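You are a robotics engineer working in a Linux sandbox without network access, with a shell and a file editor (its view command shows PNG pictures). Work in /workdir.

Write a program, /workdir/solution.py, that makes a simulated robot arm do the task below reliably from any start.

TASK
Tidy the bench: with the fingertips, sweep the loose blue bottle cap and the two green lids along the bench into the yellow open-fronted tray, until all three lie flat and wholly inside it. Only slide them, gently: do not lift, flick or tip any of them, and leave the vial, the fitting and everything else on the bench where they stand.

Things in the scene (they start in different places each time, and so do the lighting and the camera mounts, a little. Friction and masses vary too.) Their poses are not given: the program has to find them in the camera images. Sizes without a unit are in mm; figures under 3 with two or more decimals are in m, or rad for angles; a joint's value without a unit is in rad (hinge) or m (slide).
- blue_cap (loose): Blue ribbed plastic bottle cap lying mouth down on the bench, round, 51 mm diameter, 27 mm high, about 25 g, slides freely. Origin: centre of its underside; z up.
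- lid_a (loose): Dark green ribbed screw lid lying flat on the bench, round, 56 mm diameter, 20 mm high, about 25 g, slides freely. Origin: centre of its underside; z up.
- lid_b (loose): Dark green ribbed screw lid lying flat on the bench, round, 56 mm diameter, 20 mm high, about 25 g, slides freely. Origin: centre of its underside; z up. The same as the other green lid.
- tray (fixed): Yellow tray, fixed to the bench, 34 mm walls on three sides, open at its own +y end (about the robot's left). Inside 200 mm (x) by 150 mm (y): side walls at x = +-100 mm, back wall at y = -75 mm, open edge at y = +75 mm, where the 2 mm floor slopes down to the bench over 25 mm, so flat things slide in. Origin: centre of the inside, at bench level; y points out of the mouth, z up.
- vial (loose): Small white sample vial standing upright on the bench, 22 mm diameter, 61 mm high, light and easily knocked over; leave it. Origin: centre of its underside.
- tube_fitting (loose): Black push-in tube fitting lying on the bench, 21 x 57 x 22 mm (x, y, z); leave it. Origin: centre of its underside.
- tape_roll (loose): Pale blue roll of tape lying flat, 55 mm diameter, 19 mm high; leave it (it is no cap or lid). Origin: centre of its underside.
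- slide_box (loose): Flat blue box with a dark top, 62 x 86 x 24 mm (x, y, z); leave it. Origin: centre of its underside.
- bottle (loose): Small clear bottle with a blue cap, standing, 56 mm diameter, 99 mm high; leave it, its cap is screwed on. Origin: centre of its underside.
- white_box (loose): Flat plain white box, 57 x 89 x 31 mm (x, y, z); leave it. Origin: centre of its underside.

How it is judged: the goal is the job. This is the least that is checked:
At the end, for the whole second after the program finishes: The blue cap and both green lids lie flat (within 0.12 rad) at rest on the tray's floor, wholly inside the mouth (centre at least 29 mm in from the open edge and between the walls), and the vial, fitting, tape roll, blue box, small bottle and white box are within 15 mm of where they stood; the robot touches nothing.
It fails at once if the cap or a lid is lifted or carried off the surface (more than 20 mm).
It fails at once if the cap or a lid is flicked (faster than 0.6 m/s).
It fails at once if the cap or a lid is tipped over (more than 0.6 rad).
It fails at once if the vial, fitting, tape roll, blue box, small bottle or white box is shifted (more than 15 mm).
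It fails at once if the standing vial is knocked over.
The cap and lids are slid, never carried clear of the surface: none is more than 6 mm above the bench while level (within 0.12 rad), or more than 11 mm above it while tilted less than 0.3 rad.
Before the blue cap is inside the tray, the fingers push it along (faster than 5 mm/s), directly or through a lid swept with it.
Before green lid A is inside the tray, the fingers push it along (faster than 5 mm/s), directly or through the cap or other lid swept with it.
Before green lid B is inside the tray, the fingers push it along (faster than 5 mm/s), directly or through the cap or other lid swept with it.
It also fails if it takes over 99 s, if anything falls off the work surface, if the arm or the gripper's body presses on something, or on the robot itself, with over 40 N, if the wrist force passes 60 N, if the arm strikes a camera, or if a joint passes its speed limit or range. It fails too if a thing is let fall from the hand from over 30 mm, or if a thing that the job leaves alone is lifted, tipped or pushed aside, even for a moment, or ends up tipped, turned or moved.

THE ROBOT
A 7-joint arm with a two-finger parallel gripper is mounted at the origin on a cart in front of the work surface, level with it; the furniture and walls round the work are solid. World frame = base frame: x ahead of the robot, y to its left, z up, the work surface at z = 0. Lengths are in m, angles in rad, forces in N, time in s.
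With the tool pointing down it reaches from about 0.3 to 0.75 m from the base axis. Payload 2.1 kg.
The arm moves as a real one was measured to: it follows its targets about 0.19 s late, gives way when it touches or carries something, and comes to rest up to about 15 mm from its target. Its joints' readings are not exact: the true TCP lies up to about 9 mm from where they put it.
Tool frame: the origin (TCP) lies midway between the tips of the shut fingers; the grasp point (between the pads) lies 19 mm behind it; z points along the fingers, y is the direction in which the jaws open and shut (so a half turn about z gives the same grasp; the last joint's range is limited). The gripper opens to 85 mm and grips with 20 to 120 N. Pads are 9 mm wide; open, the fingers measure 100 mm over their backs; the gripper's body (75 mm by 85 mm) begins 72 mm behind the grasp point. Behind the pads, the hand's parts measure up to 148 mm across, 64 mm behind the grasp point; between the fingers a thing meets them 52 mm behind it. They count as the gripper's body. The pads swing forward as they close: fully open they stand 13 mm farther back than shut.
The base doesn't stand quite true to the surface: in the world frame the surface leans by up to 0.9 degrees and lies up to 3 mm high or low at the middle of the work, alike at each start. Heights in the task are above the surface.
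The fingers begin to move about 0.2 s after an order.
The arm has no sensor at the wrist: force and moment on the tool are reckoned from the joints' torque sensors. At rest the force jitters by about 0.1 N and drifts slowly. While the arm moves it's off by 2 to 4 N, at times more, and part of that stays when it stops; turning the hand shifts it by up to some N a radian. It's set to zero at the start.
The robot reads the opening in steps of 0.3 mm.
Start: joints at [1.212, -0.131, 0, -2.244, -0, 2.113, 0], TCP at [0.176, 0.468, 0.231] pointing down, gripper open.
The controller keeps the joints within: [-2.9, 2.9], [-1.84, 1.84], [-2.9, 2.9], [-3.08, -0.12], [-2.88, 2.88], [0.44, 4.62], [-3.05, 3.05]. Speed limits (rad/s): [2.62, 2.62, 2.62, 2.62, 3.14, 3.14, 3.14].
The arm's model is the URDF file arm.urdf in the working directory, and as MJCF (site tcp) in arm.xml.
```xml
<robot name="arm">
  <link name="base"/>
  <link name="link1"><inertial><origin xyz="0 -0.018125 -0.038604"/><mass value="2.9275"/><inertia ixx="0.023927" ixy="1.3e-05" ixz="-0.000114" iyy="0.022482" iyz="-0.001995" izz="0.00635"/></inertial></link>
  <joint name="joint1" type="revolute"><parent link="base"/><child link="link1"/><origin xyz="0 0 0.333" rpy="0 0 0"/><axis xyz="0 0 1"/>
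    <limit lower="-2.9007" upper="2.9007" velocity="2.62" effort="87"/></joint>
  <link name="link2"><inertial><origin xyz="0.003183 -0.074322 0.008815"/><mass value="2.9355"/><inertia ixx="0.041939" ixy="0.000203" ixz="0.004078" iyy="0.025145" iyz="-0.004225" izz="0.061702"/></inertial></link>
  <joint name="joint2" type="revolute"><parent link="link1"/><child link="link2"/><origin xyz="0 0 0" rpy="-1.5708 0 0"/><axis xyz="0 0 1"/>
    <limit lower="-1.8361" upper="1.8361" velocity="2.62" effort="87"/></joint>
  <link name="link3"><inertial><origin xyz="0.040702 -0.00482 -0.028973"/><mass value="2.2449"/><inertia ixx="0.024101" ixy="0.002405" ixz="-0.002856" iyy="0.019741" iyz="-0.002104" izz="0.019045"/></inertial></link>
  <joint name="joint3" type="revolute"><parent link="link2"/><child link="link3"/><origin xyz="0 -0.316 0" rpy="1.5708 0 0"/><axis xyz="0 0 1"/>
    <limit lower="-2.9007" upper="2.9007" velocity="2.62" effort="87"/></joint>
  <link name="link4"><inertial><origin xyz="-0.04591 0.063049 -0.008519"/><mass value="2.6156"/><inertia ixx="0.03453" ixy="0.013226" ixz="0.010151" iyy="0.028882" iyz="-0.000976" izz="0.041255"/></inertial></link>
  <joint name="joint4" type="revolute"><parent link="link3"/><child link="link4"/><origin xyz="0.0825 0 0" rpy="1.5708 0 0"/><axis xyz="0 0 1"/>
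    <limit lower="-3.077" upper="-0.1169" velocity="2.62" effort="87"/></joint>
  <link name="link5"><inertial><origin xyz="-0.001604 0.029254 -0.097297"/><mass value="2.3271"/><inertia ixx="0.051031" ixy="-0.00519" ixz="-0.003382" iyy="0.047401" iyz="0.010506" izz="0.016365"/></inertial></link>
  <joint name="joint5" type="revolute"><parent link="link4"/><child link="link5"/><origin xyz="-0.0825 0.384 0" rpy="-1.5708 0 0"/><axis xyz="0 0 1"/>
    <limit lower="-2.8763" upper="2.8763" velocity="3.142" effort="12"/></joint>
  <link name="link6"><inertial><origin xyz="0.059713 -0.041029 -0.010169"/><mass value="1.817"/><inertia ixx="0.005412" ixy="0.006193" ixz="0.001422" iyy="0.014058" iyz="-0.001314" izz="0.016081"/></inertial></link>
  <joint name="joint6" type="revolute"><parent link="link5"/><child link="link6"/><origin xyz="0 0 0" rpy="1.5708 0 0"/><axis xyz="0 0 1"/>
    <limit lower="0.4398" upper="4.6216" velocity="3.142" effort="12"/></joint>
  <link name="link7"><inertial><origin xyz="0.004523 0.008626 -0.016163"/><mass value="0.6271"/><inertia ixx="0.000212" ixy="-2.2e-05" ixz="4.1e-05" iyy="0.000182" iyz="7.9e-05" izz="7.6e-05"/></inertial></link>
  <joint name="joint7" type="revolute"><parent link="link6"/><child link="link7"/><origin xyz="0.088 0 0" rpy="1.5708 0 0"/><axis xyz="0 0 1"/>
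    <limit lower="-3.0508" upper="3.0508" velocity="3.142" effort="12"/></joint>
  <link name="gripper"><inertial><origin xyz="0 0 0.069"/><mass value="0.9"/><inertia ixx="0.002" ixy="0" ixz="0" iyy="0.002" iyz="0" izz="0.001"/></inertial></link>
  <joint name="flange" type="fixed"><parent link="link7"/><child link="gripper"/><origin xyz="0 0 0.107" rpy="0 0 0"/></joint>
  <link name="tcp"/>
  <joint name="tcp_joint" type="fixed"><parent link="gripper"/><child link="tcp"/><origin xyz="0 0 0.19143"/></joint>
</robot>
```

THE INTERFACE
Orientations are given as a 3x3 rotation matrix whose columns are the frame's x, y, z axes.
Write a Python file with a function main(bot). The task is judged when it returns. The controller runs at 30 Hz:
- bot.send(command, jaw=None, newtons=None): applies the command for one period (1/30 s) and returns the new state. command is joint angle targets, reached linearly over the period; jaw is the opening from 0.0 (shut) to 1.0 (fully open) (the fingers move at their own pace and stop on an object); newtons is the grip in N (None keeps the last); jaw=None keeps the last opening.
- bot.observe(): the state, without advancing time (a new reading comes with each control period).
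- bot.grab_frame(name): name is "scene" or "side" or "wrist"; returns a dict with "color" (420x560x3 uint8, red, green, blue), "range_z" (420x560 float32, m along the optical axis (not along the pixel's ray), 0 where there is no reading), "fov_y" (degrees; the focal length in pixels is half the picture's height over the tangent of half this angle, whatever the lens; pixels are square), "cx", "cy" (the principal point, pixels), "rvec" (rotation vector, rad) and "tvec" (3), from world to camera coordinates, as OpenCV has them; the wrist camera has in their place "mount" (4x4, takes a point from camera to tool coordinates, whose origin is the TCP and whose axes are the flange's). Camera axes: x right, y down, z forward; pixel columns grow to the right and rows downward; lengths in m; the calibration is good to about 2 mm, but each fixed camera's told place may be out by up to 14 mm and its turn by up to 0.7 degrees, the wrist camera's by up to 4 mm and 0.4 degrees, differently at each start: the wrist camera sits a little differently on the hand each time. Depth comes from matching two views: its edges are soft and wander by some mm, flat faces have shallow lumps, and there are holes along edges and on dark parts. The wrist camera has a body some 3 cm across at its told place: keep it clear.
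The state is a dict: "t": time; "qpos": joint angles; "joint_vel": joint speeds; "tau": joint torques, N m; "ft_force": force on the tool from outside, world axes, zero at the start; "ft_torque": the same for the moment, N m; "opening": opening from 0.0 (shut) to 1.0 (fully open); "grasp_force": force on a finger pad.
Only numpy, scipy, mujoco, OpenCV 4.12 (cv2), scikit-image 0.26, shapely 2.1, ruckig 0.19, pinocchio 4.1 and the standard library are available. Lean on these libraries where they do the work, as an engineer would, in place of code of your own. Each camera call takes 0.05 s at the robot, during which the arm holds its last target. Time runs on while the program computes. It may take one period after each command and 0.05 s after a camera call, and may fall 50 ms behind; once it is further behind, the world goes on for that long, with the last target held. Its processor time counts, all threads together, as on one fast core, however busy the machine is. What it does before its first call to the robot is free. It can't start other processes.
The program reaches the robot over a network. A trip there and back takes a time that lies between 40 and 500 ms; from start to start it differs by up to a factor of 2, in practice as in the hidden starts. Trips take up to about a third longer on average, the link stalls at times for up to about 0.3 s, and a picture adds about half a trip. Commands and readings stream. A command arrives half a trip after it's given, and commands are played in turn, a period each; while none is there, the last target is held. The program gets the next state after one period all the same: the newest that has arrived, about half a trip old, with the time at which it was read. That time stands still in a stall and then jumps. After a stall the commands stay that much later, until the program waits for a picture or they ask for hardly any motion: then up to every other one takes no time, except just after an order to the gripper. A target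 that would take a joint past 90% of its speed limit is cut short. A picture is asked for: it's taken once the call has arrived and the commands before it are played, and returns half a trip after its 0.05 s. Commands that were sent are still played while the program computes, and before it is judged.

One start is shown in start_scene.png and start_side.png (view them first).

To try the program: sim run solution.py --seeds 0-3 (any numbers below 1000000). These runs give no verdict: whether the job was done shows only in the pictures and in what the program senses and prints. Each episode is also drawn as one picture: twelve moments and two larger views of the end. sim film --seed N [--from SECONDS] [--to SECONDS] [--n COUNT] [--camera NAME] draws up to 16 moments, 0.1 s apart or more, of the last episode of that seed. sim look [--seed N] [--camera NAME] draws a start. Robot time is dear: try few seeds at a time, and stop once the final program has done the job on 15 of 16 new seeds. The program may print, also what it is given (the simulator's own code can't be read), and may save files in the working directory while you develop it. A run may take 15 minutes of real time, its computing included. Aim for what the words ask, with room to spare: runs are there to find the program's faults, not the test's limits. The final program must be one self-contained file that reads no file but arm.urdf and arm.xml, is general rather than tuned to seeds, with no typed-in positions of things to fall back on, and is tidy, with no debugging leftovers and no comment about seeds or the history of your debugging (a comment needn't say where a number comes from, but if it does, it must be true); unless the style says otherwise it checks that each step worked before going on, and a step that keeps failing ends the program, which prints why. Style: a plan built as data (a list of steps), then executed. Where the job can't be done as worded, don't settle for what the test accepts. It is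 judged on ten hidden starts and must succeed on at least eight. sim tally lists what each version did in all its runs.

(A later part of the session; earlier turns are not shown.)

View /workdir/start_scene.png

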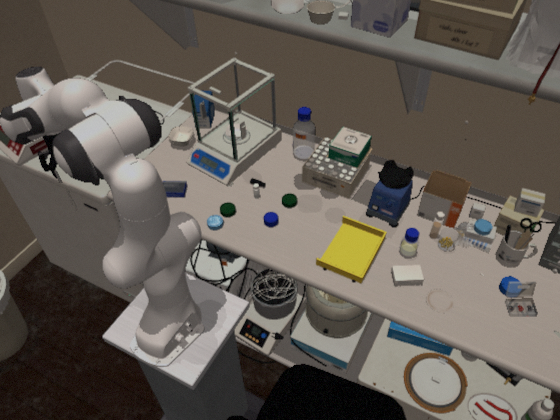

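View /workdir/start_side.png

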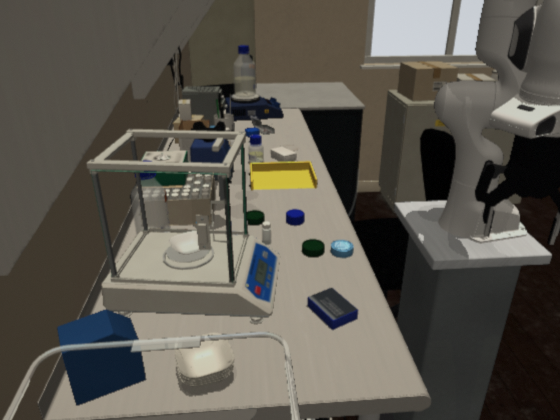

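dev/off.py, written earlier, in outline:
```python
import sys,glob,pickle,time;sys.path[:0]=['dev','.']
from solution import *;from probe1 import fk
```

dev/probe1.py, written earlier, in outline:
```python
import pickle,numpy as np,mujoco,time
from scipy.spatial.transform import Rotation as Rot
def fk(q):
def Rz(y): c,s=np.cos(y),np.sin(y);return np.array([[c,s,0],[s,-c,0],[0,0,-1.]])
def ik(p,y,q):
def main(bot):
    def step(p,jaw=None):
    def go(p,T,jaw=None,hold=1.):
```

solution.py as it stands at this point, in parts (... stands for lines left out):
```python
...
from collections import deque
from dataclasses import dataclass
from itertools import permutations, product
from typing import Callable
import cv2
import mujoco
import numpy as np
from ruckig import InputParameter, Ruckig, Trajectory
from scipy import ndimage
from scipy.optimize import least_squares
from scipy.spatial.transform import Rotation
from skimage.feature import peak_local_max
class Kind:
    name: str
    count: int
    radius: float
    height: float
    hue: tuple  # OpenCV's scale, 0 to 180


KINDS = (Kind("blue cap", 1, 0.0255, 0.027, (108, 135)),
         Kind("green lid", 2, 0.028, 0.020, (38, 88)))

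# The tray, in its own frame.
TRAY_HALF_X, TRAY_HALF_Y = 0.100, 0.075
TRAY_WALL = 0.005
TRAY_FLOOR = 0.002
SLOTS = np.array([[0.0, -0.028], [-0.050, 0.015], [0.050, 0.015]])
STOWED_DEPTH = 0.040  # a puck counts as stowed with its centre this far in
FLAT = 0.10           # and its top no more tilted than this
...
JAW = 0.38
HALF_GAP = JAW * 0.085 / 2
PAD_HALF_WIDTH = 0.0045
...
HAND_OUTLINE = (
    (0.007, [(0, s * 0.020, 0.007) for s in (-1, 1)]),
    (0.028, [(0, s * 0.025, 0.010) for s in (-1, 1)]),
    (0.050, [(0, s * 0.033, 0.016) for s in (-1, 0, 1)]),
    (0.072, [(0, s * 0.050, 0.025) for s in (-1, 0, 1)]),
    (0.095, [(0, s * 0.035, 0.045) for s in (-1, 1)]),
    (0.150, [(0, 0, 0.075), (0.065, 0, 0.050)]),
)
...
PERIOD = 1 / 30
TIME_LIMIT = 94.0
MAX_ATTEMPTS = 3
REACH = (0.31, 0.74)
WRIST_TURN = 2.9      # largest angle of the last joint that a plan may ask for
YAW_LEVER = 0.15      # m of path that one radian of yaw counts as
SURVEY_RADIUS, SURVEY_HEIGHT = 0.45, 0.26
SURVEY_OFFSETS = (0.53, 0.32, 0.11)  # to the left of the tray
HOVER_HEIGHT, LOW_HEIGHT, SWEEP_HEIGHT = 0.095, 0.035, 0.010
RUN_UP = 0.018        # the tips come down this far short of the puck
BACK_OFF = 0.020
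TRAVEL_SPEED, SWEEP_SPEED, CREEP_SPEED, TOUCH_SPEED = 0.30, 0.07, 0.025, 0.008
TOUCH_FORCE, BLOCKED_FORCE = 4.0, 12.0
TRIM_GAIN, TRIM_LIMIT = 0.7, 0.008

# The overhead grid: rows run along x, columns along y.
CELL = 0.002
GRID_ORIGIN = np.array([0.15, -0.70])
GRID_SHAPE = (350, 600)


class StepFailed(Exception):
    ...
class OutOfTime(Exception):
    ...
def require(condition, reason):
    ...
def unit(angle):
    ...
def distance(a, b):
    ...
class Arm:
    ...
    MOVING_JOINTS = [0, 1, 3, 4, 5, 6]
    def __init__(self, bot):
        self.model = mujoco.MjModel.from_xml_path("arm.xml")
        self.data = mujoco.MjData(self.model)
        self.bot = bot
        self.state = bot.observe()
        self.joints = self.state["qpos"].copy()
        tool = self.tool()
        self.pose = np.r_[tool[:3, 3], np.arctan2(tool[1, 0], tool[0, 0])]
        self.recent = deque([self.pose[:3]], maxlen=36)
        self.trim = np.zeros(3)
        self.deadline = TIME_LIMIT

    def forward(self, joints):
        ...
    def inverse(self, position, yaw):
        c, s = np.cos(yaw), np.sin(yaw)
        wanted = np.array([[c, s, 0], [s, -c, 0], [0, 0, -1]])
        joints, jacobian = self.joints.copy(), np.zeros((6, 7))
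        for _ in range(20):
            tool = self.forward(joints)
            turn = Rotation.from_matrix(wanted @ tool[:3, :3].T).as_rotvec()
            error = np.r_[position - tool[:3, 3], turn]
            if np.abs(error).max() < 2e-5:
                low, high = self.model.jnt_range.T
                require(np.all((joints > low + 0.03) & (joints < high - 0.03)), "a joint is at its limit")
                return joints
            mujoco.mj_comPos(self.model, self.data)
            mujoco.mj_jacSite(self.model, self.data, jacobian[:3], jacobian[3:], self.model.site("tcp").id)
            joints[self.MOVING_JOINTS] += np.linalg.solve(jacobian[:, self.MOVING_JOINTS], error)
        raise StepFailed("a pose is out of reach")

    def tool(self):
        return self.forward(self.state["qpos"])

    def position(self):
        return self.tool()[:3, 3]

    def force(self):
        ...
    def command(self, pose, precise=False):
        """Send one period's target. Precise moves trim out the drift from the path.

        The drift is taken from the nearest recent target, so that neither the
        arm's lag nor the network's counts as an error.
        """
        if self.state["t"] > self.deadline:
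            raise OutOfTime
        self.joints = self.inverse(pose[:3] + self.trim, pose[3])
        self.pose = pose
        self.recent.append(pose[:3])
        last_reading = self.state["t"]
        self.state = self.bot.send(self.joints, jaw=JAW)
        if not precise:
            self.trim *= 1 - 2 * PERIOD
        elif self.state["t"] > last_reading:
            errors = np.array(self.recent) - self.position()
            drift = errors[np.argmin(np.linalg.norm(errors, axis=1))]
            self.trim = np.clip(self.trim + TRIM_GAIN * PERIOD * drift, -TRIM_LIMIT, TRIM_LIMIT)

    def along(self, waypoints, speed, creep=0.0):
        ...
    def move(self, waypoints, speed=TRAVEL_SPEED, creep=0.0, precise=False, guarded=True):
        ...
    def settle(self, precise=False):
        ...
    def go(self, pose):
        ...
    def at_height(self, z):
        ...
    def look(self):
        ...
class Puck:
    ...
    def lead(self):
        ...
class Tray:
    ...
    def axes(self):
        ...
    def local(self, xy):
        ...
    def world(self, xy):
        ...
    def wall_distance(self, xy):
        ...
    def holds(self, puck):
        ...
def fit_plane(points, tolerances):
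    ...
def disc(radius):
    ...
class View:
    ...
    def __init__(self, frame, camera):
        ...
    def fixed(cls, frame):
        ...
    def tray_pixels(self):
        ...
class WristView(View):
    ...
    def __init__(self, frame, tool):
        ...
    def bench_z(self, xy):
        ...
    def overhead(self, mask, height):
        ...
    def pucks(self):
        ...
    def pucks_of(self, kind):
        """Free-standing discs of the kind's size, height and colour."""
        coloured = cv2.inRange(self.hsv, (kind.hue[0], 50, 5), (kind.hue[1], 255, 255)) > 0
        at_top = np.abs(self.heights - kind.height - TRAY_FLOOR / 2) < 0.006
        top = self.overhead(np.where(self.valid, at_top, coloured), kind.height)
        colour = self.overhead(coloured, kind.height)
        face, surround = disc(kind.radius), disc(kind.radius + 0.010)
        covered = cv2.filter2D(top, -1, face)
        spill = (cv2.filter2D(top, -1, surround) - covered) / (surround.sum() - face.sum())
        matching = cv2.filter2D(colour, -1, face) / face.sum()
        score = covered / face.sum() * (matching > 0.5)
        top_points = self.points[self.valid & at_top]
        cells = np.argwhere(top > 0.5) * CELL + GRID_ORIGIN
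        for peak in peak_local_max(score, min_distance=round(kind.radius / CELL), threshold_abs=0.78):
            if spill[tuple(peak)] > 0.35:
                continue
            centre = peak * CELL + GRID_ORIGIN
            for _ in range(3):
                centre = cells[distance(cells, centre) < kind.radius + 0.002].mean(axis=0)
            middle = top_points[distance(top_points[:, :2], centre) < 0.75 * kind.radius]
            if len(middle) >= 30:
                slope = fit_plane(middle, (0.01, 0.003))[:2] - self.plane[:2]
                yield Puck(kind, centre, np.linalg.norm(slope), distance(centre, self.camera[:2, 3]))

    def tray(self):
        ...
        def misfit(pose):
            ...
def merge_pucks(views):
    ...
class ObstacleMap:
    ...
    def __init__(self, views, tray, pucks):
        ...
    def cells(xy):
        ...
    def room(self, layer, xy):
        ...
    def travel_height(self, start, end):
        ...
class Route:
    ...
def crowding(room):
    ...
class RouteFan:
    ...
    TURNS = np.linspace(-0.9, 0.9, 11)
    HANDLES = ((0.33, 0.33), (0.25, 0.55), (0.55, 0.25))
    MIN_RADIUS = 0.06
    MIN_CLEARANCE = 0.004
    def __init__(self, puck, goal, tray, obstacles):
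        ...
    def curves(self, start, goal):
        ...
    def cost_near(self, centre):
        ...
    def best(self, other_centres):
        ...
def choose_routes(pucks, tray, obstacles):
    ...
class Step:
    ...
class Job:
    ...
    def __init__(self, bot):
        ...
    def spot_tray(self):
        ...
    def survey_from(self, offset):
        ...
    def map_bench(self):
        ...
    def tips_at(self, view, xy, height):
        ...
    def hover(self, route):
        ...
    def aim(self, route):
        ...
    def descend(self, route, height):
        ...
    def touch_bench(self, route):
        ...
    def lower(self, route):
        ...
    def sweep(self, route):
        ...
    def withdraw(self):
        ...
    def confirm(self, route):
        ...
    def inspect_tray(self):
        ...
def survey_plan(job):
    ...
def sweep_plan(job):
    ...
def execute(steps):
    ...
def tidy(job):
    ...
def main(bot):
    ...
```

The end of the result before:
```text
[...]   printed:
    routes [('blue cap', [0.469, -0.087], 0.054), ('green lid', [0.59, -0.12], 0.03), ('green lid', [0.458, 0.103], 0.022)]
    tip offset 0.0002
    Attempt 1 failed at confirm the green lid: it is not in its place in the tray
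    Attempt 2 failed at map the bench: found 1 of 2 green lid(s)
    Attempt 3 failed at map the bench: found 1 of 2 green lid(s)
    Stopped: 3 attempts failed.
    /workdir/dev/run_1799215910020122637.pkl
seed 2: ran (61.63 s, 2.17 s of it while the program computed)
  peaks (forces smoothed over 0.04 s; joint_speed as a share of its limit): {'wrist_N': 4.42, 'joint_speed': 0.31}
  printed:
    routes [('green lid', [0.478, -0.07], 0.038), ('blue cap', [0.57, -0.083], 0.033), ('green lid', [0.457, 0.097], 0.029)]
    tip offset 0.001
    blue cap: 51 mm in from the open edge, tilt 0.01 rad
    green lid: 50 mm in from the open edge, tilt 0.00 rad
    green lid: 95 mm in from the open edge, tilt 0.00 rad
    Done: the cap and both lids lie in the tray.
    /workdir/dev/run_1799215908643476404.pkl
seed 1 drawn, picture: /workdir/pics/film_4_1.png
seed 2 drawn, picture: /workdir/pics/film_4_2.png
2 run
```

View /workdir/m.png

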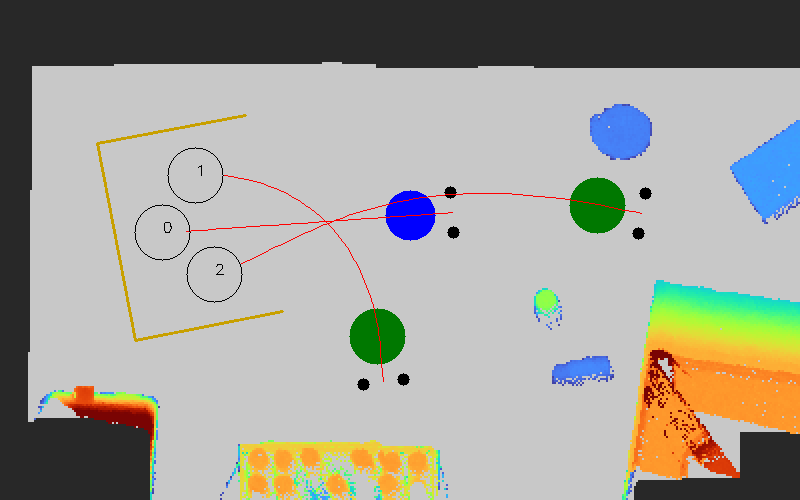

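```bash
cd /workdir; cat > dev/rep.py <<'E'
from off import *
def load(n): return pickle.load(open(n,'rb'))
if __name__=='__main__':
  D=load(sys.argv[1]);ims=[]
  for i,(l,t) in enumerate(D['steps']):
    R=[r for r in D['log'] if r[0]==i];x=''
    if R and l.split()[0] in('sweep','lower','touch'):
        P=np.array([fk(r[3]['qpos'])[:3,3] for r in R]);C=np.array([r[1][:3] for r in R]);E=np.array([p-C[np.argmin(distance(C[:,:2],p[:2]))] for p in P])*1e3;Fo=np.array([r[3]['ft_force'] for r in R])
        x=f'end {(P[-1]-C[-1])*1e3} trim {R[-1][2]*1e3} F {distance(Fo,Fo[0]).max():.1f}'
        if l[0]=='s':x+=f' xy {np.linalg.norm(E[:,:2],axis=1).max():.1f} z {E[:,2].min():.1f} {E[:,2].max():.1f} yaw {R[0][1][3]:.2f} {R[-1][1][3]:.2f}'
    print(round(t,1),l,x)
  for i,f,T in D['frames']:
    v=WristView(f,T);print(D['steps'][i][0],[(p.kind.name[0],p.centre,round(float(p.tilt),3)) for p in v.pucks()]);ims.append(f['color'][...,::-1])
  while len(ims)%4:ims.append(ims[0]*0)
  cv2.imwrite('m.png',np.vstack([np.hstack(ims[i:i+4]) for i in range(0,len(ims),4)]))
E
python dev/rep.py dev/run_1799215908643476404.pkl;python dev/rep.py dev/run_1799215910020122637.pkl
```

View /workdir/m.png

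View /workdir/pics/film_4_1.png

```text
0.0 spot the tray 
0.3 survey the bench 
2.9 survey the bench 
4.9 survey the bench 
7.0 map the bench 
8.4 hover behind the green lid 
10.4 aim at the green lid 
10.7 touch the bench end [ 5.3889 -0.8254 -4.8754] trim [0.0062 0.0026 0.0012] F 6.5
16.7 lower behind the green lid end [-4.7483 -0.2884  1.9164] trim [-0.9684  0.7736  0.084 ] F 2.3
18.7 sweep the green lid end [ 1.7031  5.78   -0.9675] trim [ 2.1455 -0.0681 -1.7608] F 2.8 xy 4.7 z -0.9 2.0 yaw 1.51 1.51
25.1 withdraw from the green lid 
27.5 confirm the green lid 
27.8 hover behind the blue cap 
30.0 aim at the blue cap 
30.3 lower behind the blue cap end [-0.937   0.407   1.9537] trim [ 7.4334 -1.9696  0.0563] F 2.6
33.2 sweep the blue cap end [0.0577 7.8589 1.8673] trim [2.0913 2.4462 0.207 ] F 3.4 xy 7.7 z -7.0 6.9 yaw 1.18 1.54
39.2 withdraw from the blue cap 
41.6 confirm the blue cap 
41.9 hover behind the green lid 
44.6 aim at the green lid 
44.9 lower behind the green lid end [-1.4577 -0.7763  2.4558] trim [1.8018 2.8239 0.4759] F 1.7
47.7 sweep the green lid end [ 1.3051  8.5389 -0.3665] trim [ 2.4523  4.0079 -1.5301] F 3.5 xy 5.3 z -5.4 6.6 yaw 1.30 1.30
55.8 withdraw from the green lid 
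58.1 confirm the green lid 
58.5 inspect the tray 
survey the bench [('g', array([0.4567, 0.0966]), 0.004)]
survey the bench [('b', array([ 0.5703, -0.0831]), 0.007), ('g', array([0.4545, 0.0888]), 0.013), ('g', array([ 0.4776, -0.0697]), 0.003)]
survey the bench [('b', array([ 0.5645, -0.0917]), 0.017)]
aim at the green lid [('b', array([ 0.568, -0.081]), 0.003), ('g', array([ 0.4758, -0.0675]), 0.001)]
confirm the green lid [('g', array([ 0.4592, -0.3655]), 0.001)]
aim at the blue cap [('b', array([ 0.5705, -0.0827]), 0.002), ('g', array([0.4549, 0.0882]), 0.005)]
confirm the blue cap [('b', array([ 0.5126, -0.3293]), 0.002), ('g', array([ 0.4605, -0.3655]), 0.005)]
aim at the green lid [('g', array([0.4554, 0.0952]), 0.005)]
confirm the green lid [('b', array([ 0.512 , -0.3275]), 0.002), ('g', array([ 0.4606, -0.3638]), 0.006), ('g', array([ 0.4179, -0.312 ]), 0.003)]
inspect the tray [('b', array([ 0.5128, -0.3293]), 0.006), ('g', array([ 0.4183, -0.3139]), 0.002), ('g', array([ 0.4607, -0.3658]), 0.004)]
0.0 spot the tray 
0.9 survey the bench 
3.4 survey the bench 
5.5 survey the bench 
7.6 map the bench 
8.4 hover behind the blue cap 
10.2 aim at the blue cap 
10.5 touch the bench end [ 6.3727 -1.0367 -4.7471] trim [ 0.0009  0.0004 -0.0001] F 8.1
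17.1 lower behind the blue cap end [-4.8826  0.1127  1.8857] trim [-0.6834  0.5772  0.1707] F 1.5
18.9 sweep the blue cap end [ 1.0526  5.8425 -1.1125] trim [ 1.9586  0.1992 -1.8212] F 3.1 xy 5.2 z -1.1 2.5 yaw 1.63 1.63
24.3 withdraw from the blue cap 
26.7 confirm the blue cap 
27.1 hover behind the green lid 
29.5 aim at the green lid 
29.8 lower behind the green lid end [-0.8835  0.781   2.055 ] trim [ 7.0828 -3.86    0.3042] F 2.4
32.7 sweep the green lid end [-0.3547 11.359   2.863 ] trim [2.6086 5.1547 4.5914] F 8.0 xy 4.2 z -6.1 3.0 yaw 0.13 1.57
39.6 withdraw from the green lid 
41.9 confirm the green lid 
42.5 withdraw 
42.9 survey the bench 
46.1 survey the bench 
48.2 survey the bench 
50.3 map the bench 
50.6 withdraw 
51.0 survey the bench 
53.9 survey the bench 
55.9 survey the bench 
58.0 map the bench 
58.4 withdraw 
survey the bench [('g', array([0.4583, 0.1032]), 0.009)]
survey the bench [('b', array([ 0.469, -0.087]), 0.012), ('g', array([0.4553, 0.0944]), 0.006), ('g', array([ 0.5896, -0.1196]), 0.003)]
survey the bench [('g', array([ 0.5839, -0.126 ]), 0.007)]
aim at the blue cap [('b', array([ 0.4647, -0.087 ]), 0.002), ('g', array([ 0.5854, -0.119 ]), 0.001)]
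confirm the blue cap [('b', array([ 0.4876, -0.3284]), 0.005)]
aim at the green lid [('g', array([ 0.587 , -0.1272]), 0.004)]
confirm the green lid [('b', array([ 0.4879, -0.3271]), 0.005)]
survey the bench [('g', array([0.4575, 0.1033]), 0.006)]
survey the bench [('g', array([0.4551, 0.0939]), 0.009)]
survey the bench [('b', array([ 0.4907, -0.3286]), 0.014)]
survey the bench [('g', array([0.4579, 0.1036]), 0.007)]
survey the bench [('g', array([0.4555, 0.0944]), 0.002)]
survey the bench [('b', array([ 0.4906, -0.3291]), 0.003)]
```

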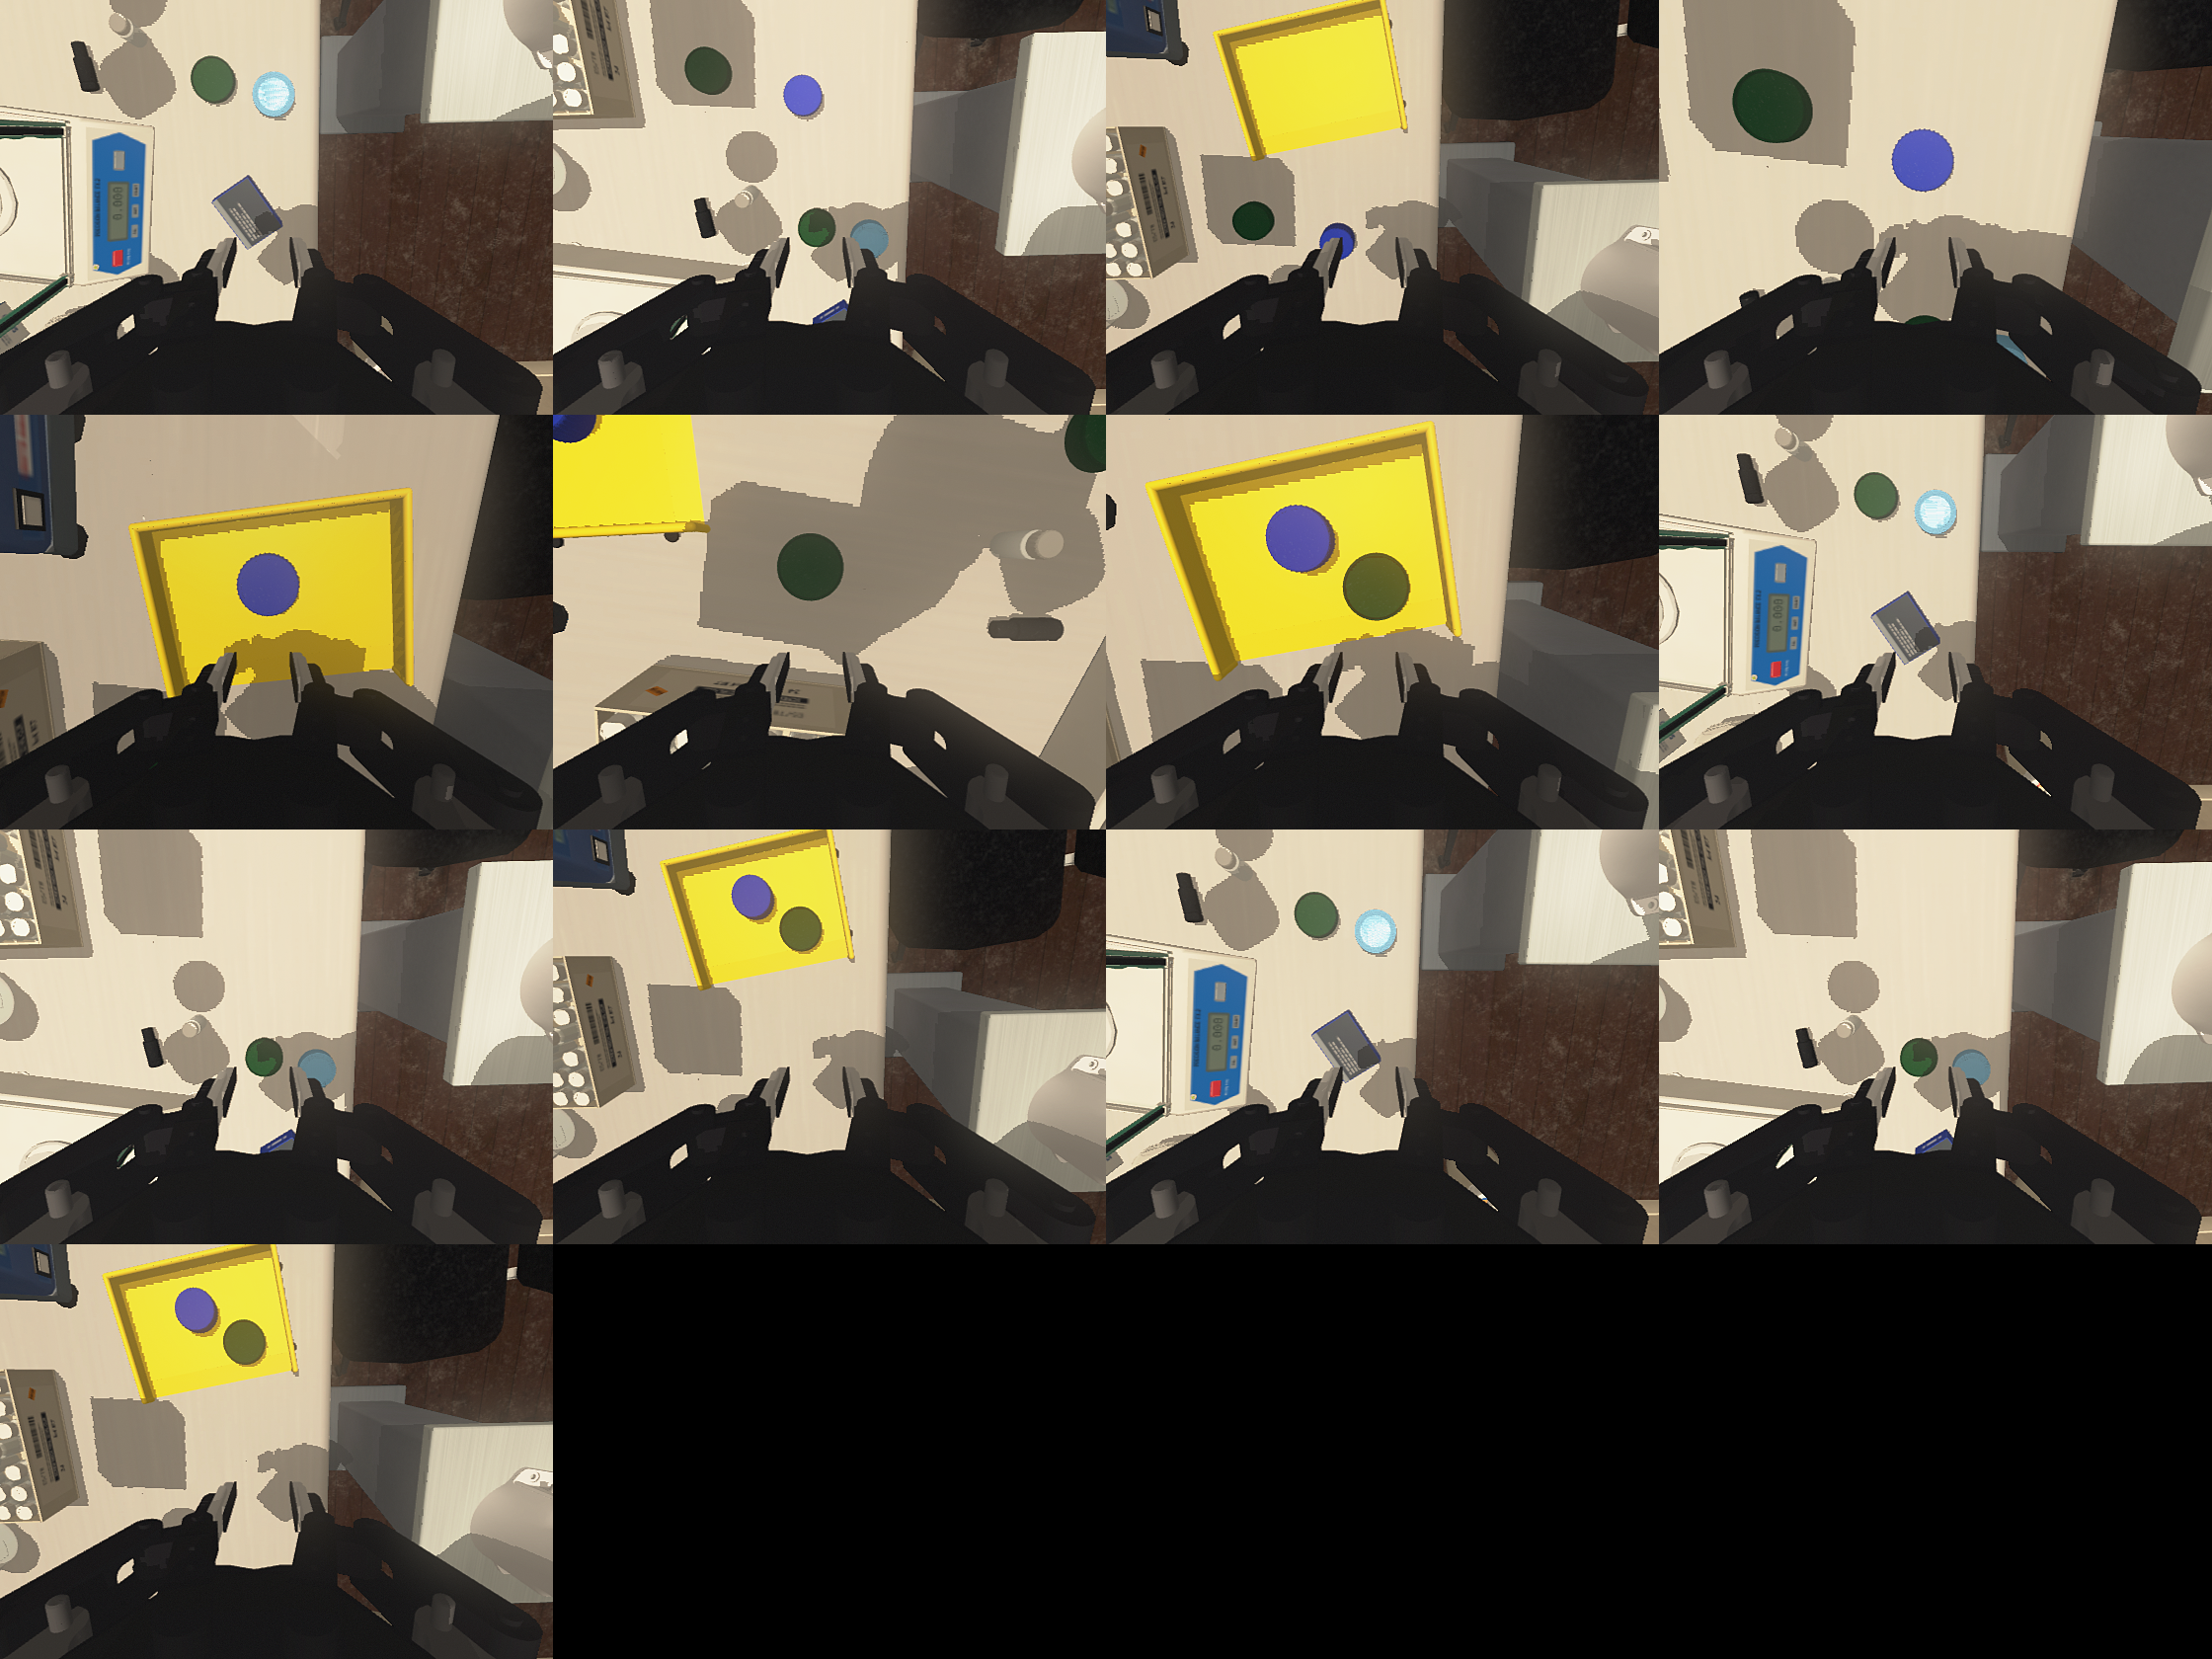

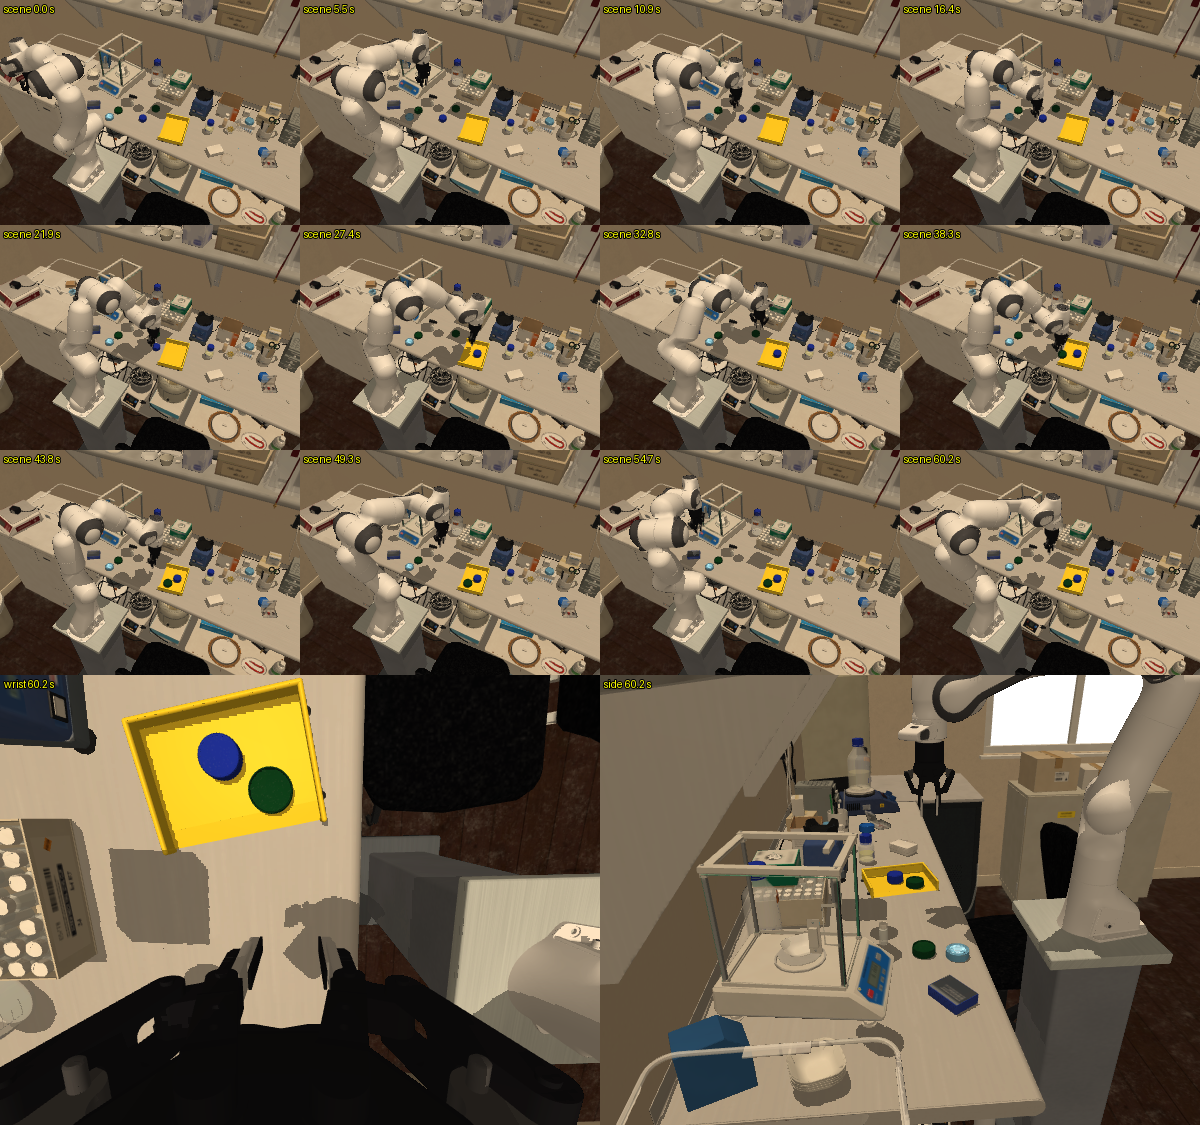

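```bash
cd /workdir; cat > dev/fit.py <<'E'
from rep import *
import probe1 as pb
from scipy.signal import savgol_filter
runs=[]
L,F=load(glob.glob('dev/p1_*')[0]);runs.append((np.array([l[2]['t'] for l in L]),np.array([l[1] for l in L]),np.array([l[2]['qpos'] for l in L]),np.array([l[2]['joint_vel'] for l in L]),np.array([l[2]['ft_force'] for l in L])))
for n in sorted(glob.glob('dev/run_*'))[:2]:
    D=load(n);R=D['log'];q=R[0][3]['qpos'].copy();q[2]=0;C=[]
    for r in R:q=pb.ik(r[1][:3]+r[2],r[1][3],q);C.append(q)
    runs.append((np.array([r[3]['t'] for r in R]),np.array(C),np.array([r[3]['qpos'] for r in R]),np.array([r[3]['joint_vel'] for r in R]),np.array([r[3]['ft_force'] for r in R])))
def jac(q):
    pb.fk(q);J=np.zeros((6,7));mujoco.mj_comPos(pb.m,pb.d);mujoco.mj_jacSite(pb.m,pb.d,J[:3],J[3:],0);return J
Js=[np.array([jac(q) for q in r[2]]) for r in runs]
M=[0,1,3,5,6]
def res(x,show=False):
    kq=np.ones(7)*40;kq[M]=x[:5];fc=np.zeros(7);fc[M]=x[5:10];dq=np.zeros(7);dq[M]=x[10:15];b=np.zeros(7);b[M]=x[15:20];kx=np.r_[[x[20]]*3,[x[21]]*3];dx=np.r_[[x[22]]*3,[x[23]]*3];out=[]
    for (t,C,Q,V,Fo),J,d in zip(runs,Js,x[25:]):
        i=np.arange(len(t));e=np.stack([np.interp(i-d*30,i,c) for c in C.T],1)-Q
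        J=J.copy();T=np.array([0,0,x[24]]);J[:,:3]+=np.cross(J[:,3:],T,axisa=1,axisc=1)
        K=np.einsum('nai,a,naj->nij',J,kx,J)+np.diag(kq);Dm=np.einsum('nai,a,naj->nij',J,dx,J)+np.diag(dq)
        r=(np.einsum('nij,nj->ni',K,e)-np.einsum('nij,nj->ni',Dm,V)-fc*np.sign(V)-b)/np.einsum('nii->ni',K)
        ok=(abs(V)>.01)&(abs(V).max(1)<.3)[:,None]&(Fo[:,2:]<3);ok[:,[2,4]]=0
        if show:print([round(r[ok[:,j],j].std()*1e3,2) for j in M])
        out.append(r[ok])
    return np.r_[np.concatenate(out),(x[5]-1)*1]
x0=np.r_[40,30,25,25,10,1,1,1,.5,.3,4,6,5,2,1,np.zeros(5),400,15,37,2,.1,.2,.2,.2]
r=least_squares(res,x0,loss='soft_l1',f_scale=.001,x_scale=abs(x0)+.1);x=r.x
print('kq',x[:5],'\nfc',x[5:10],'\ndq',x[10:15],'\nb',x[15:20],'\nkx',x[20:25],x[25:]);res(x,True)
D=load(sorted(glob.glob('dev/run_*'))[1])
i=[i for i,s in enumerate(D['steps']) if s[0]=='sweep the green lid'][0]
for r in [r for r in D['log'] if r[0]==i][::8]:print(r[3]['t'],r[1],fk(r[3]['qpos'])[:3,3],r[3]['ft_force'].round(1))
for n in sorted(glob.glob('dev/run_*')):
  for i,f,T in load(n)['frames'][:8]:
    v=WristView(f,T)
    for h in(.021,.028):
      lab,n_=ndimage.label(v.valid&(abs(v.heights-h)<.003))
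      print([np.median(v.hsv[lab==k],0).astype(int).tolist() for k in range(1,n_+1) if (lab==k).sum()>900],end='')
    print()
E
OMP_NUM_THREADS=1 python dev/fit.py
```

```text
kq [108.3919  12.3795  14.4128  21.0446   1.3778] 
fc [1.     0.8176 0.7767 0.6138 0.3577] 
dq [ 3.0056  3.298   1.437  -0.0577  0.0986] 
b [-0.2966 -0.6109  0.3184  0.1458  0.0019] 
kx [395.2258  22.8625   9.5571   1.3578   0.1916] [0.2819 0.2774 0.2847]
[np.float64(3.66), np.float64(1.65), np.float64(1.8), np.float64(1.53), np.float64(2.66)]
[np.float64(7.14), np.float64(2.21), np.float64(2.45), np.float64(1.33), np.float64(3.85)]
[np.float64(2.31), np.float64(2.33), np.float64(1.18), np.float64(1.76), np.float64(3.12)]
32.7667 [ 0.632  -0.1215  0.0104  0.126 ] [ 0.6312 -0.1207  0.0125] [-4.8  0.4  0.9]
33.0417 [ 0.6273 -0.122   0.0104  0.126 ] [ 0.6319 -0.121   0.013 ] [-4.7  0.2  0.8]
33.3083 [ 0.6207 -0.1227  0.0105  0.126 ] [ 0.6317 -0.1218  0.013 ] [-4.6  0.3  0.9]
33.575 [ 0.6141 -0.1234  0.0105  0.1266] [ 0.6304 -0.1238  0.0119] [-4.6  0.2  0.8]
33.8417 [ 0.6087 -0.1232  0.0106  0.1529] [ 0.6264 -0.1247  0.0073] [-4.3  0.5  0.4]
34.1083 [ 0.6026 -0.1232  0.0107  0.182 ] [ 0.6224 -0.1241  0.0044] [-3.2 -0.1  0.1]
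34.375 [ 0.5899 -0.1239  0.0109  0.2411] [ 0.6172 -0.1236  0.0054] [-3.3 -0.5  0.5]
34.6417 [ 0.5747 -0.1257  0.0111  0.3122] [ 0.6074 -0.124   0.0062] [-2.4  0.1  1.1]
34.9083 [ 0.5598 -0.1286  0.0113  0.3849] [ 0.5926 -0.126   0.0069] [-1.6  0.1 -0.1]
35.175 [ 0.5454 -0.1324  0.0115  0.4601] [ 0.5774 -0.1285  0.008 ] [-2.3  0.6  1. ]
35.4333 [ 0.5316 -0.1371  0.0116  0.538 ] [ 0.5629 -0.1315  0.009 ] [-2.5 -0.4  0.2]
35.7083 [ 0.5186 -0.1427  0.0118  0.6186] [ 0.5481 -0.1356  0.0098] [-1.9  0.1  0.4]
35.975 [ 0.5062 -0.1491  0.012   0.7016] [ 0.5343 -0.1403  0.0105] [-1.7  0.1  1.1]
36.2417 [ 0.4947 -0.1563  0.0121  0.7864] [ 0.5213 -0.1458  0.011 ] [-2.   0.7  0. ]
36.5083 [ 0.4839 -0.1644  0.0123  0.8725] [ 0.5091 -0.1522  0.0115] [-0.7 -0.5 -1.2]
36.7667 [ 0.4739 -0.1733  0.0124  0.959 ] [ 0.4979 -0.1591  0.0119] [ 0.2 -0.1 -0.3]
37.0417 [ 0.4647 -0.1832  0.0126  1.0453] [ 0.4868 -0.1674  0.0122] [ 0.3 -0.8  0.3]
37.3083 [ 0.4563 -0.1939  0.0127  1.1305] [ 0.4766 -0.1764  0.0125] [ 0.9  0.6 -0.5]
37.575 [ 0.4489 -0.2056  0.0128  1.2138] [ 0.4673 -0.1864  0.0128] [ 0.6  0.9 -0.6]
37.8417 [ 0.4425 -0.2183  0.013   1.2943] [ 0.4589 -0.1972  0.013 ] [ 0.4  1.5 -0.2]
38.1083 [ 0.4371 -0.2319  0.0131  1.3713] [ 0.4513 -0.2092  0.0133] [ 1.4  1.1 -0.4]
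38.375 [ 0.4327 -0.2464  0.0132  1.4441] [ 0.4447 -0.2222  0.0135] [ 2.4  0.1 -0.4]
38.6417 [ 0.4295 -0.2617  0.0133  1.512 ] [ 0.438  -0.2352  0.0135] [2.5 1.6 0.2]
38.9083 [ 0.428  -0.2725  0.0134  1.5557] [ 0.431  -0.2481  0.0136] [1.8 1.7 0.3]
39.175 [ 0.4277 -0.2752  0.0134  1.566 ] [ 0.4271 -0.2597  0.015 ] [1.5 2.4 0.6]
39.4417 [ 0.4277 -0.2752  0.0134  1.566 ] [ 0.4272 -0.2637  0.0162] [1.2 2.2 0. ]
[[94, 43, 243]][]
[][[116, 193, 193]]
[][]
[][[116, 193, 171]]
[[90, 14, 52], [68, 156, 46]][[90, 14, 54]]
[[19, 56, 91], [96, 83, 225]][[19, 56, 91], [116, 192, 168]]
[[23, 199, 95], [68, 149, 46]][[116, 193, 175]]
[[96, 78, 229]][]
[[95, 57, 240]][]
[][[120, 126, 202]]
[][]
[][[118, 140, 186]]
[[40, 10, 52]][[45, 10, 52], [121, 118, 143]]
[][]
[[23, 202, 131], [32, 143, 93]][[122, 127, 166]]
[[94, 45, 242]][]
```

```bash
cd /workdir; cat > dev/fit2.py <<'E'
exec(open('dev/fit.py').read().split("M=[0,1,3,5,6]")[0])
M=[0,1,3,5,6]
from multiprocessing import Pool
def sim(a):
    x,k=a;t,C,Q,V,Fo=runs[k];m=mujoco.MjModel.from_xml_path('arm.xml');d=mujoco.MjData(m);m.opt.gravity=0;m.opt.timestep=1/210;m.opt.integrator=3
    kq=np.array([0,0,50,0,35,0,0.]);kq[M]=x[:5];fc=np.ones(7)*.7;fc[M]=x[5:10];dq=np.ones(7)*3;dq[M]=x[10:15];b=np.zeros(7);b[M]=x[15:20]
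    m.dof_frictionloss=abs(fc);m.dof_damping=abs(dq);m.dof_solimp[:,:2]=.999;m.dof_solref[:,0]=.01;kx=np.r_[[400]*3,[x[20]]*3];dx=np.r_[[x[21]]*3,[x[22]]*3]
    d.qpos=Q[0];i=np.arange(len(t)*7)/7;c=np.stack([np.interp(i-x[23+k]*30,np.arange(len(t)),c) for c in C.T],1);J=np.zeros((6,7));o=[];mujoco.mj_forward(m,d)
    for n,cc in enumerate(c):
        if n%7==0:
            o.append(d.qpos.copy());mujoco.mj_jacBody(m,d,J[:3],J[3:],8);K=J.T*kx@J+np.diag(kq);Dm=J.T*dx@J
        d.qfrc_applied=K@(cc-d.qpos)-Dm@d.qvel+b;mujoco.mj_step(m,d)
    w=1/(1+(abs(V).max(1)/.15)**2)*(Fo[:,2]<3)
    return ((np.array(o)-Q)*w[:,None])[:,M]
P=Pool(4)
def many(X):
    r=P.map(sim,[(x,k) for x in X for k in range(3)]);return [np.concatenate(r[3*i:3*i+3]).ravel() for i in range(len(X))]
x0=np.r_[40,30,25,25,10,1,1,1,.6,.3,4,6,5,2,1,np.zeros(5),15,37,1,.18,.18,.18];sc=abs(x0)+.1
def jc(x):
    r=many([x]+[x+.02*sc*e for e in np.eye(len(x))]);return np.array([(a-r[0])/(.02*s) for a,s in zip(r[1:],sc)]).T
print(many([x0])[0].reshape(-1,5).std(0))
r=least_squares(lambda x:many([x])[0],x0,jc,loss='soft_l1',f_scale=.002,x_scale=sc,max_nfev=14);x=r.x
print('kq',x[:5],'\nfc',x[5:10],'\ndq',x[10:15],'\nb',x[15:20],'\nkr,dx,dr',x[20:23],x[23:]);print([sim((x,k)).std(0)*1e3 for k in range(3)]);np.save('dev/x.npy',x)
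E
time OMP_NUM_THREADS=1 python dev/fit2.py
```

```text
[0.0029 0.0032 0.0024 0.0017 0.0043]
kq [69.4622 43.7054 23.4332 27.0308 13.9228] 
fc [0.9564 1.3482 1.0186 0.7038 0.5875] 
dq [7.5462 8.526  6.3423 2.1269 1.5441] 
b [ 0.071   0.8305 -0.3019 -0.158   0.0334] 
kr,dx,dr [21.824  27.7062  2.5207] [0.2167 0.2181 0.2142]
[array([1.2313, 1.4383, 1.3913, 1.3706, 0.6764]), array([3.2656, 1.5522, 1.8464, 1.5278, 3.1684]), array([0.7237, 1.0382, 0.9059, 1.5924, 0.5095])]

real	0m51.542s
user	2m43.359s
sys	0m0.777s
```

```bash
cd /workdir; python - <<'E'
s=open('solution.py').read()
def rep(a,b):
    global s
    assert s.count(a)==1,a
    s=s.replace(a,b)
rep('''TRIM_GAIN, TRIM_LIMIT = 0.7, 0.008
''','''TRIM_GAIN, TRIM_LIMIT = 0.6, 0.008

# The arm's springs (in the joints and at the flange) and its dry friction,
# fitted to logged motion. Only their ratios matter.
JOINT_STIFFNESS = np.array([65.0, 44.0, 50.0, 24.0, 35.0, 27.0, 14.0])
FLANGE_STIFFNESS = np.array([400.0, 400.0, 400.0, 22.0, 22.0, 22.0])
JOINT_FRICTION = np.array([0.95, 1.35, 0.0, 1.0, 0.0, 0.7, 0.6])
FRICTION_SHARE = 0.85  # the part of it that is fed forward
''')
rep("4.0, 12.0","4.0, 18.0")
rep("(108, 135)","(108, 160)");rep("(38, 88)","(26, 82)")
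rep("(kind.hue[0], 50, 5)","(kind.hue[0], 40, 5)")
rep('''        self.trim = np.zeros(3)
''','''        self.trim = np.zeros(3)
        self.sliding = np.zeros(7)  # which way each joint last moved, from -1 to 1
''')
rep('''    def tool(self):
''','''    def friction_lead(self, joints):
        """How far the targets must lead the joints for the springs to overcome friction."""
        self.sliding += np.clip((joints - self.joints) / 0.0005, -0.4, 0.4)
        self.sliding = np.clip(self.sliding, -1, 1)
        self.forward(joints)
        jacobian = np.zeros((6, 7))
        mujoco.mj_comPos(self.model, self.data)
        mujoco.mj_jacBody(self.model, self.data, jacobian[:3], jacobian[3:], self.model.body("gripper").id)
        stiffness = np.diag(JOINT_STIFFNESS) + jacobian.T * FLANGE_STIFFNESS @ jacobian
        return np.linalg.solve(stiffness, FRICTION_SHARE * JOINT_FRICTION * self.sliding)

    def tool(self):
''')
rep('''        self.joints = self.inverse(pose[:3] + self.trim, pose[3])
        self.pose = pose
''','''        joints = self.inverse(pose[:3] + self.trim, pose[3])
        target = joints + self.friction_lead(joints)
        self.joints, self.pose = joints, pose
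''')
rep("self.bot.send(self.joints, jaw=JAW)","self.bot.send(target, jaw=JAW)")
rep("(joints > low + 0.03) & (joints < high - 0.03)","(joints > low + 0.05) & (joints < high - 0.05)")
open('solution.py','w').write(s)
E
cat > dev/fake.py <<'E'
from rep import *
import solution as S
x=np.load('dev/x.npy');M=[0,1,3,5,6]
class Bot:
    def __init__(s,q,lag,fs=1):
        s.m=m=mujoco.MjModel.from_xml_path('arm.xml');s.d=d=mujoco.MjData(m);m.opt.gravity=0;m.opt.timestep=1/210;m.opt.integrator=3
        s.kq=np.array([0,0,50,0,35,0,0.]);s.kq[M]=x[:5];fc=np.ones(7)*.7;fc[M]=x[5:10];dq=np.ones(7)*3;dq[M]=x[10:15];s.b=np.zeros(7);s.b[M]=x[15:20]
        m.dof_frictionloss=fc*fs;m.dof_damping=dq;m.dof_solimp[:,:2]=.999;m.dof_solref[:,0]=.01;d.qpos=q;mujoco.mj_forward(m,d);s.Q=deque([q.copy()]*lag);s.P=[]
    def observe(s):return dict(t=s.d.time,qpos=s.d.qpos.copy(),joint_vel=s.d.qvel.copy(),ft_force=np.zeros(3))
    def send(s,c,jaw=None):
        s.Q.append(c);c=s.Q.popleft();m,d=s.m,s.d;J=np.zeros((6,7));mujoco.mj_jacBody(m,d,J[:3],J[3:],8);K=J.T*np.r_[[400]*3,[x[20]]*3]@J+np.diag(s.kq);D=J.T*np.r_[[x[21]]*3,[x[22]]*3]@J
        for i in range(7):d.qfrc_applied=K@(c-d.qpos)-D@d.qvel+s.b;mujoco.mj_step(m,d)
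        s.P.append(d.site_xpos[0].copy());return s.observe()
T=[]
for n in sorted(glob.glob('dev/run_*'))[:2]:
    D=load(n)
    for i,s in enumerate(D['steps']):
        if s[0].startswith('sweep'):T.append(np.array([r[1] for r in D['log'] if r[0]==i]));q0=D['log'][0][3]['qpos']
for share,lag,fs in[(0,6,1),(.85,6,1),(1,6,1),(.85,22,1),(.85,6,.75),(.85,6,1.3)]:
    S.FRICTION_SHARE=share;o=[]
    for tr in T:
        b=Bot(q0,lag,fs);a=Arm(b);a.go(np.r_[.45,-.3,.095,1.5]);a.go(tr[0]+[0,0,.085,0]);a.move(tr[0]+[0,0,.025,0],.1,precise=True);a.move(tr[0],.025,precise=True);a.settle(True);e0=a.position()-tr[0,:3];b.P=[]
        a.move(tr,.07,.028,True);a.settle(True);E=np.array([p-tr[np.argmin(distance(tr[:,:2],p[:2])),:3] for p in b.P])*1e3
        o.append(np.r_[e0*1e3,np.linalg.norm(E[:,:2],axis=1).max(),E[:,2].min(),E[:,2].max(),distance(b.P[-1],tr[-1,:3])*1e3,b.d.time])
    print(share,lag,fs,'\n',np.round(o,1))
E
OMP_NUM_THREADS=1 python dev/fake.py
```

```text
0 6 1 
 [[-4.2  0.3  1.5  4.2 -1.   2.   4.2 15. ]
 [-1.5  0.3  1.6  8.  -6.2  5.2  6.3 14.6]
 [-1.4 -0.5  1.5  6.4 -6.2  5.9  6.7 17.4]
 [-4.2  0.6  1.5  4.3 -1.1  2.2  4.  14.1]
 [-1.4  0.5  1.1  5.1 -5.4  2.1 11.  15.8]]
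0.85 6 1 
 [[-0.5  0.2 -1.9  2.  -1.8  0.6  2.1 15.1]
 [-0.4 -0.2 -1.8  2.3 -1.7  1.2  1.1 14.7]
 [-0.4  0.1 -1.9  2.2 -2.   1.3  1.4 17.4]
 [-0.4  0.3 -1.9  2.2 -1.8  0.3  2.3 14.2]
 [-0.5 -0.3 -1.7  1.7 -2.   1.6  2.8 15.9]]
1 6 1 
 [[-0.   0.7 -2.8  2.  -2.7  0.3  2.1 15.1]
 [ 0.1  0.5 -2.6  1.7 -2.5  0.5  1.3 14.7]
 [-0.2  0.6 -2.7  1.5 -2.7  0.4  1.5 17.4]
 [-0.  -0.3 -2.8  2.1 -2.7  0.3  2.3 14.2]
 [ 0.1  0.4 -2.5  1.7 -2.4  0.8  1.  15.9]]
0.85 22 1 
 [[-0.6 -0.2 -1.8  2.1 -1.7  0.7  2.2 17.1]
 [-0.5 -0.7 -1.9  3.2 -1.8  1.6  0.8 16.8]
 [-0.1 -0.2 -2.2  2.8 -2.2  1.6  1.6 19.5]
 [-0.4 -0.2 -1.8  2.3 -1.7  0.6  2.5 16.2]
 [-0.7 -0.9 -1.9  2.  -2.1  1.8  3.2 17.9]]
0.85 6 0.75 
 [[ 0.3 -1.  -2.8  2.  -2.7  0.3  2.1 15.4]
 [ 0.2  0.8 -2.8  1.6 -2.8  0.4  1.5 14.7]
 [ 0.3 -0.9 -0.2  1.4 -1.   0.2  1.5 18.1]
 [-0.1 -0.9 -2.9  2.1 -2.8  0.3  2.3 14.4]
 [ 0.4  0.7 -2.7  1.8 -2.7  0.5  0.7 15.8]]
0.85 6 1.3 
 [[-1.7  0.5 -1.   1.7 -0.9  0.3  2.  15.1]
 [-1.7  0.4 -0.9  4.1 -3.   2.8  1.6 14.6]
 [-1.9 -0.1 -1.1  3.4 -3.5  3.   2.8 17.4]
 [-1.7  0.6 -1.   1.7 -0.9  0.2  2.  14.2]
 [-1.4  0.2 -0.8  2.6 -3.6  3.3  5.4 15.9]]
```

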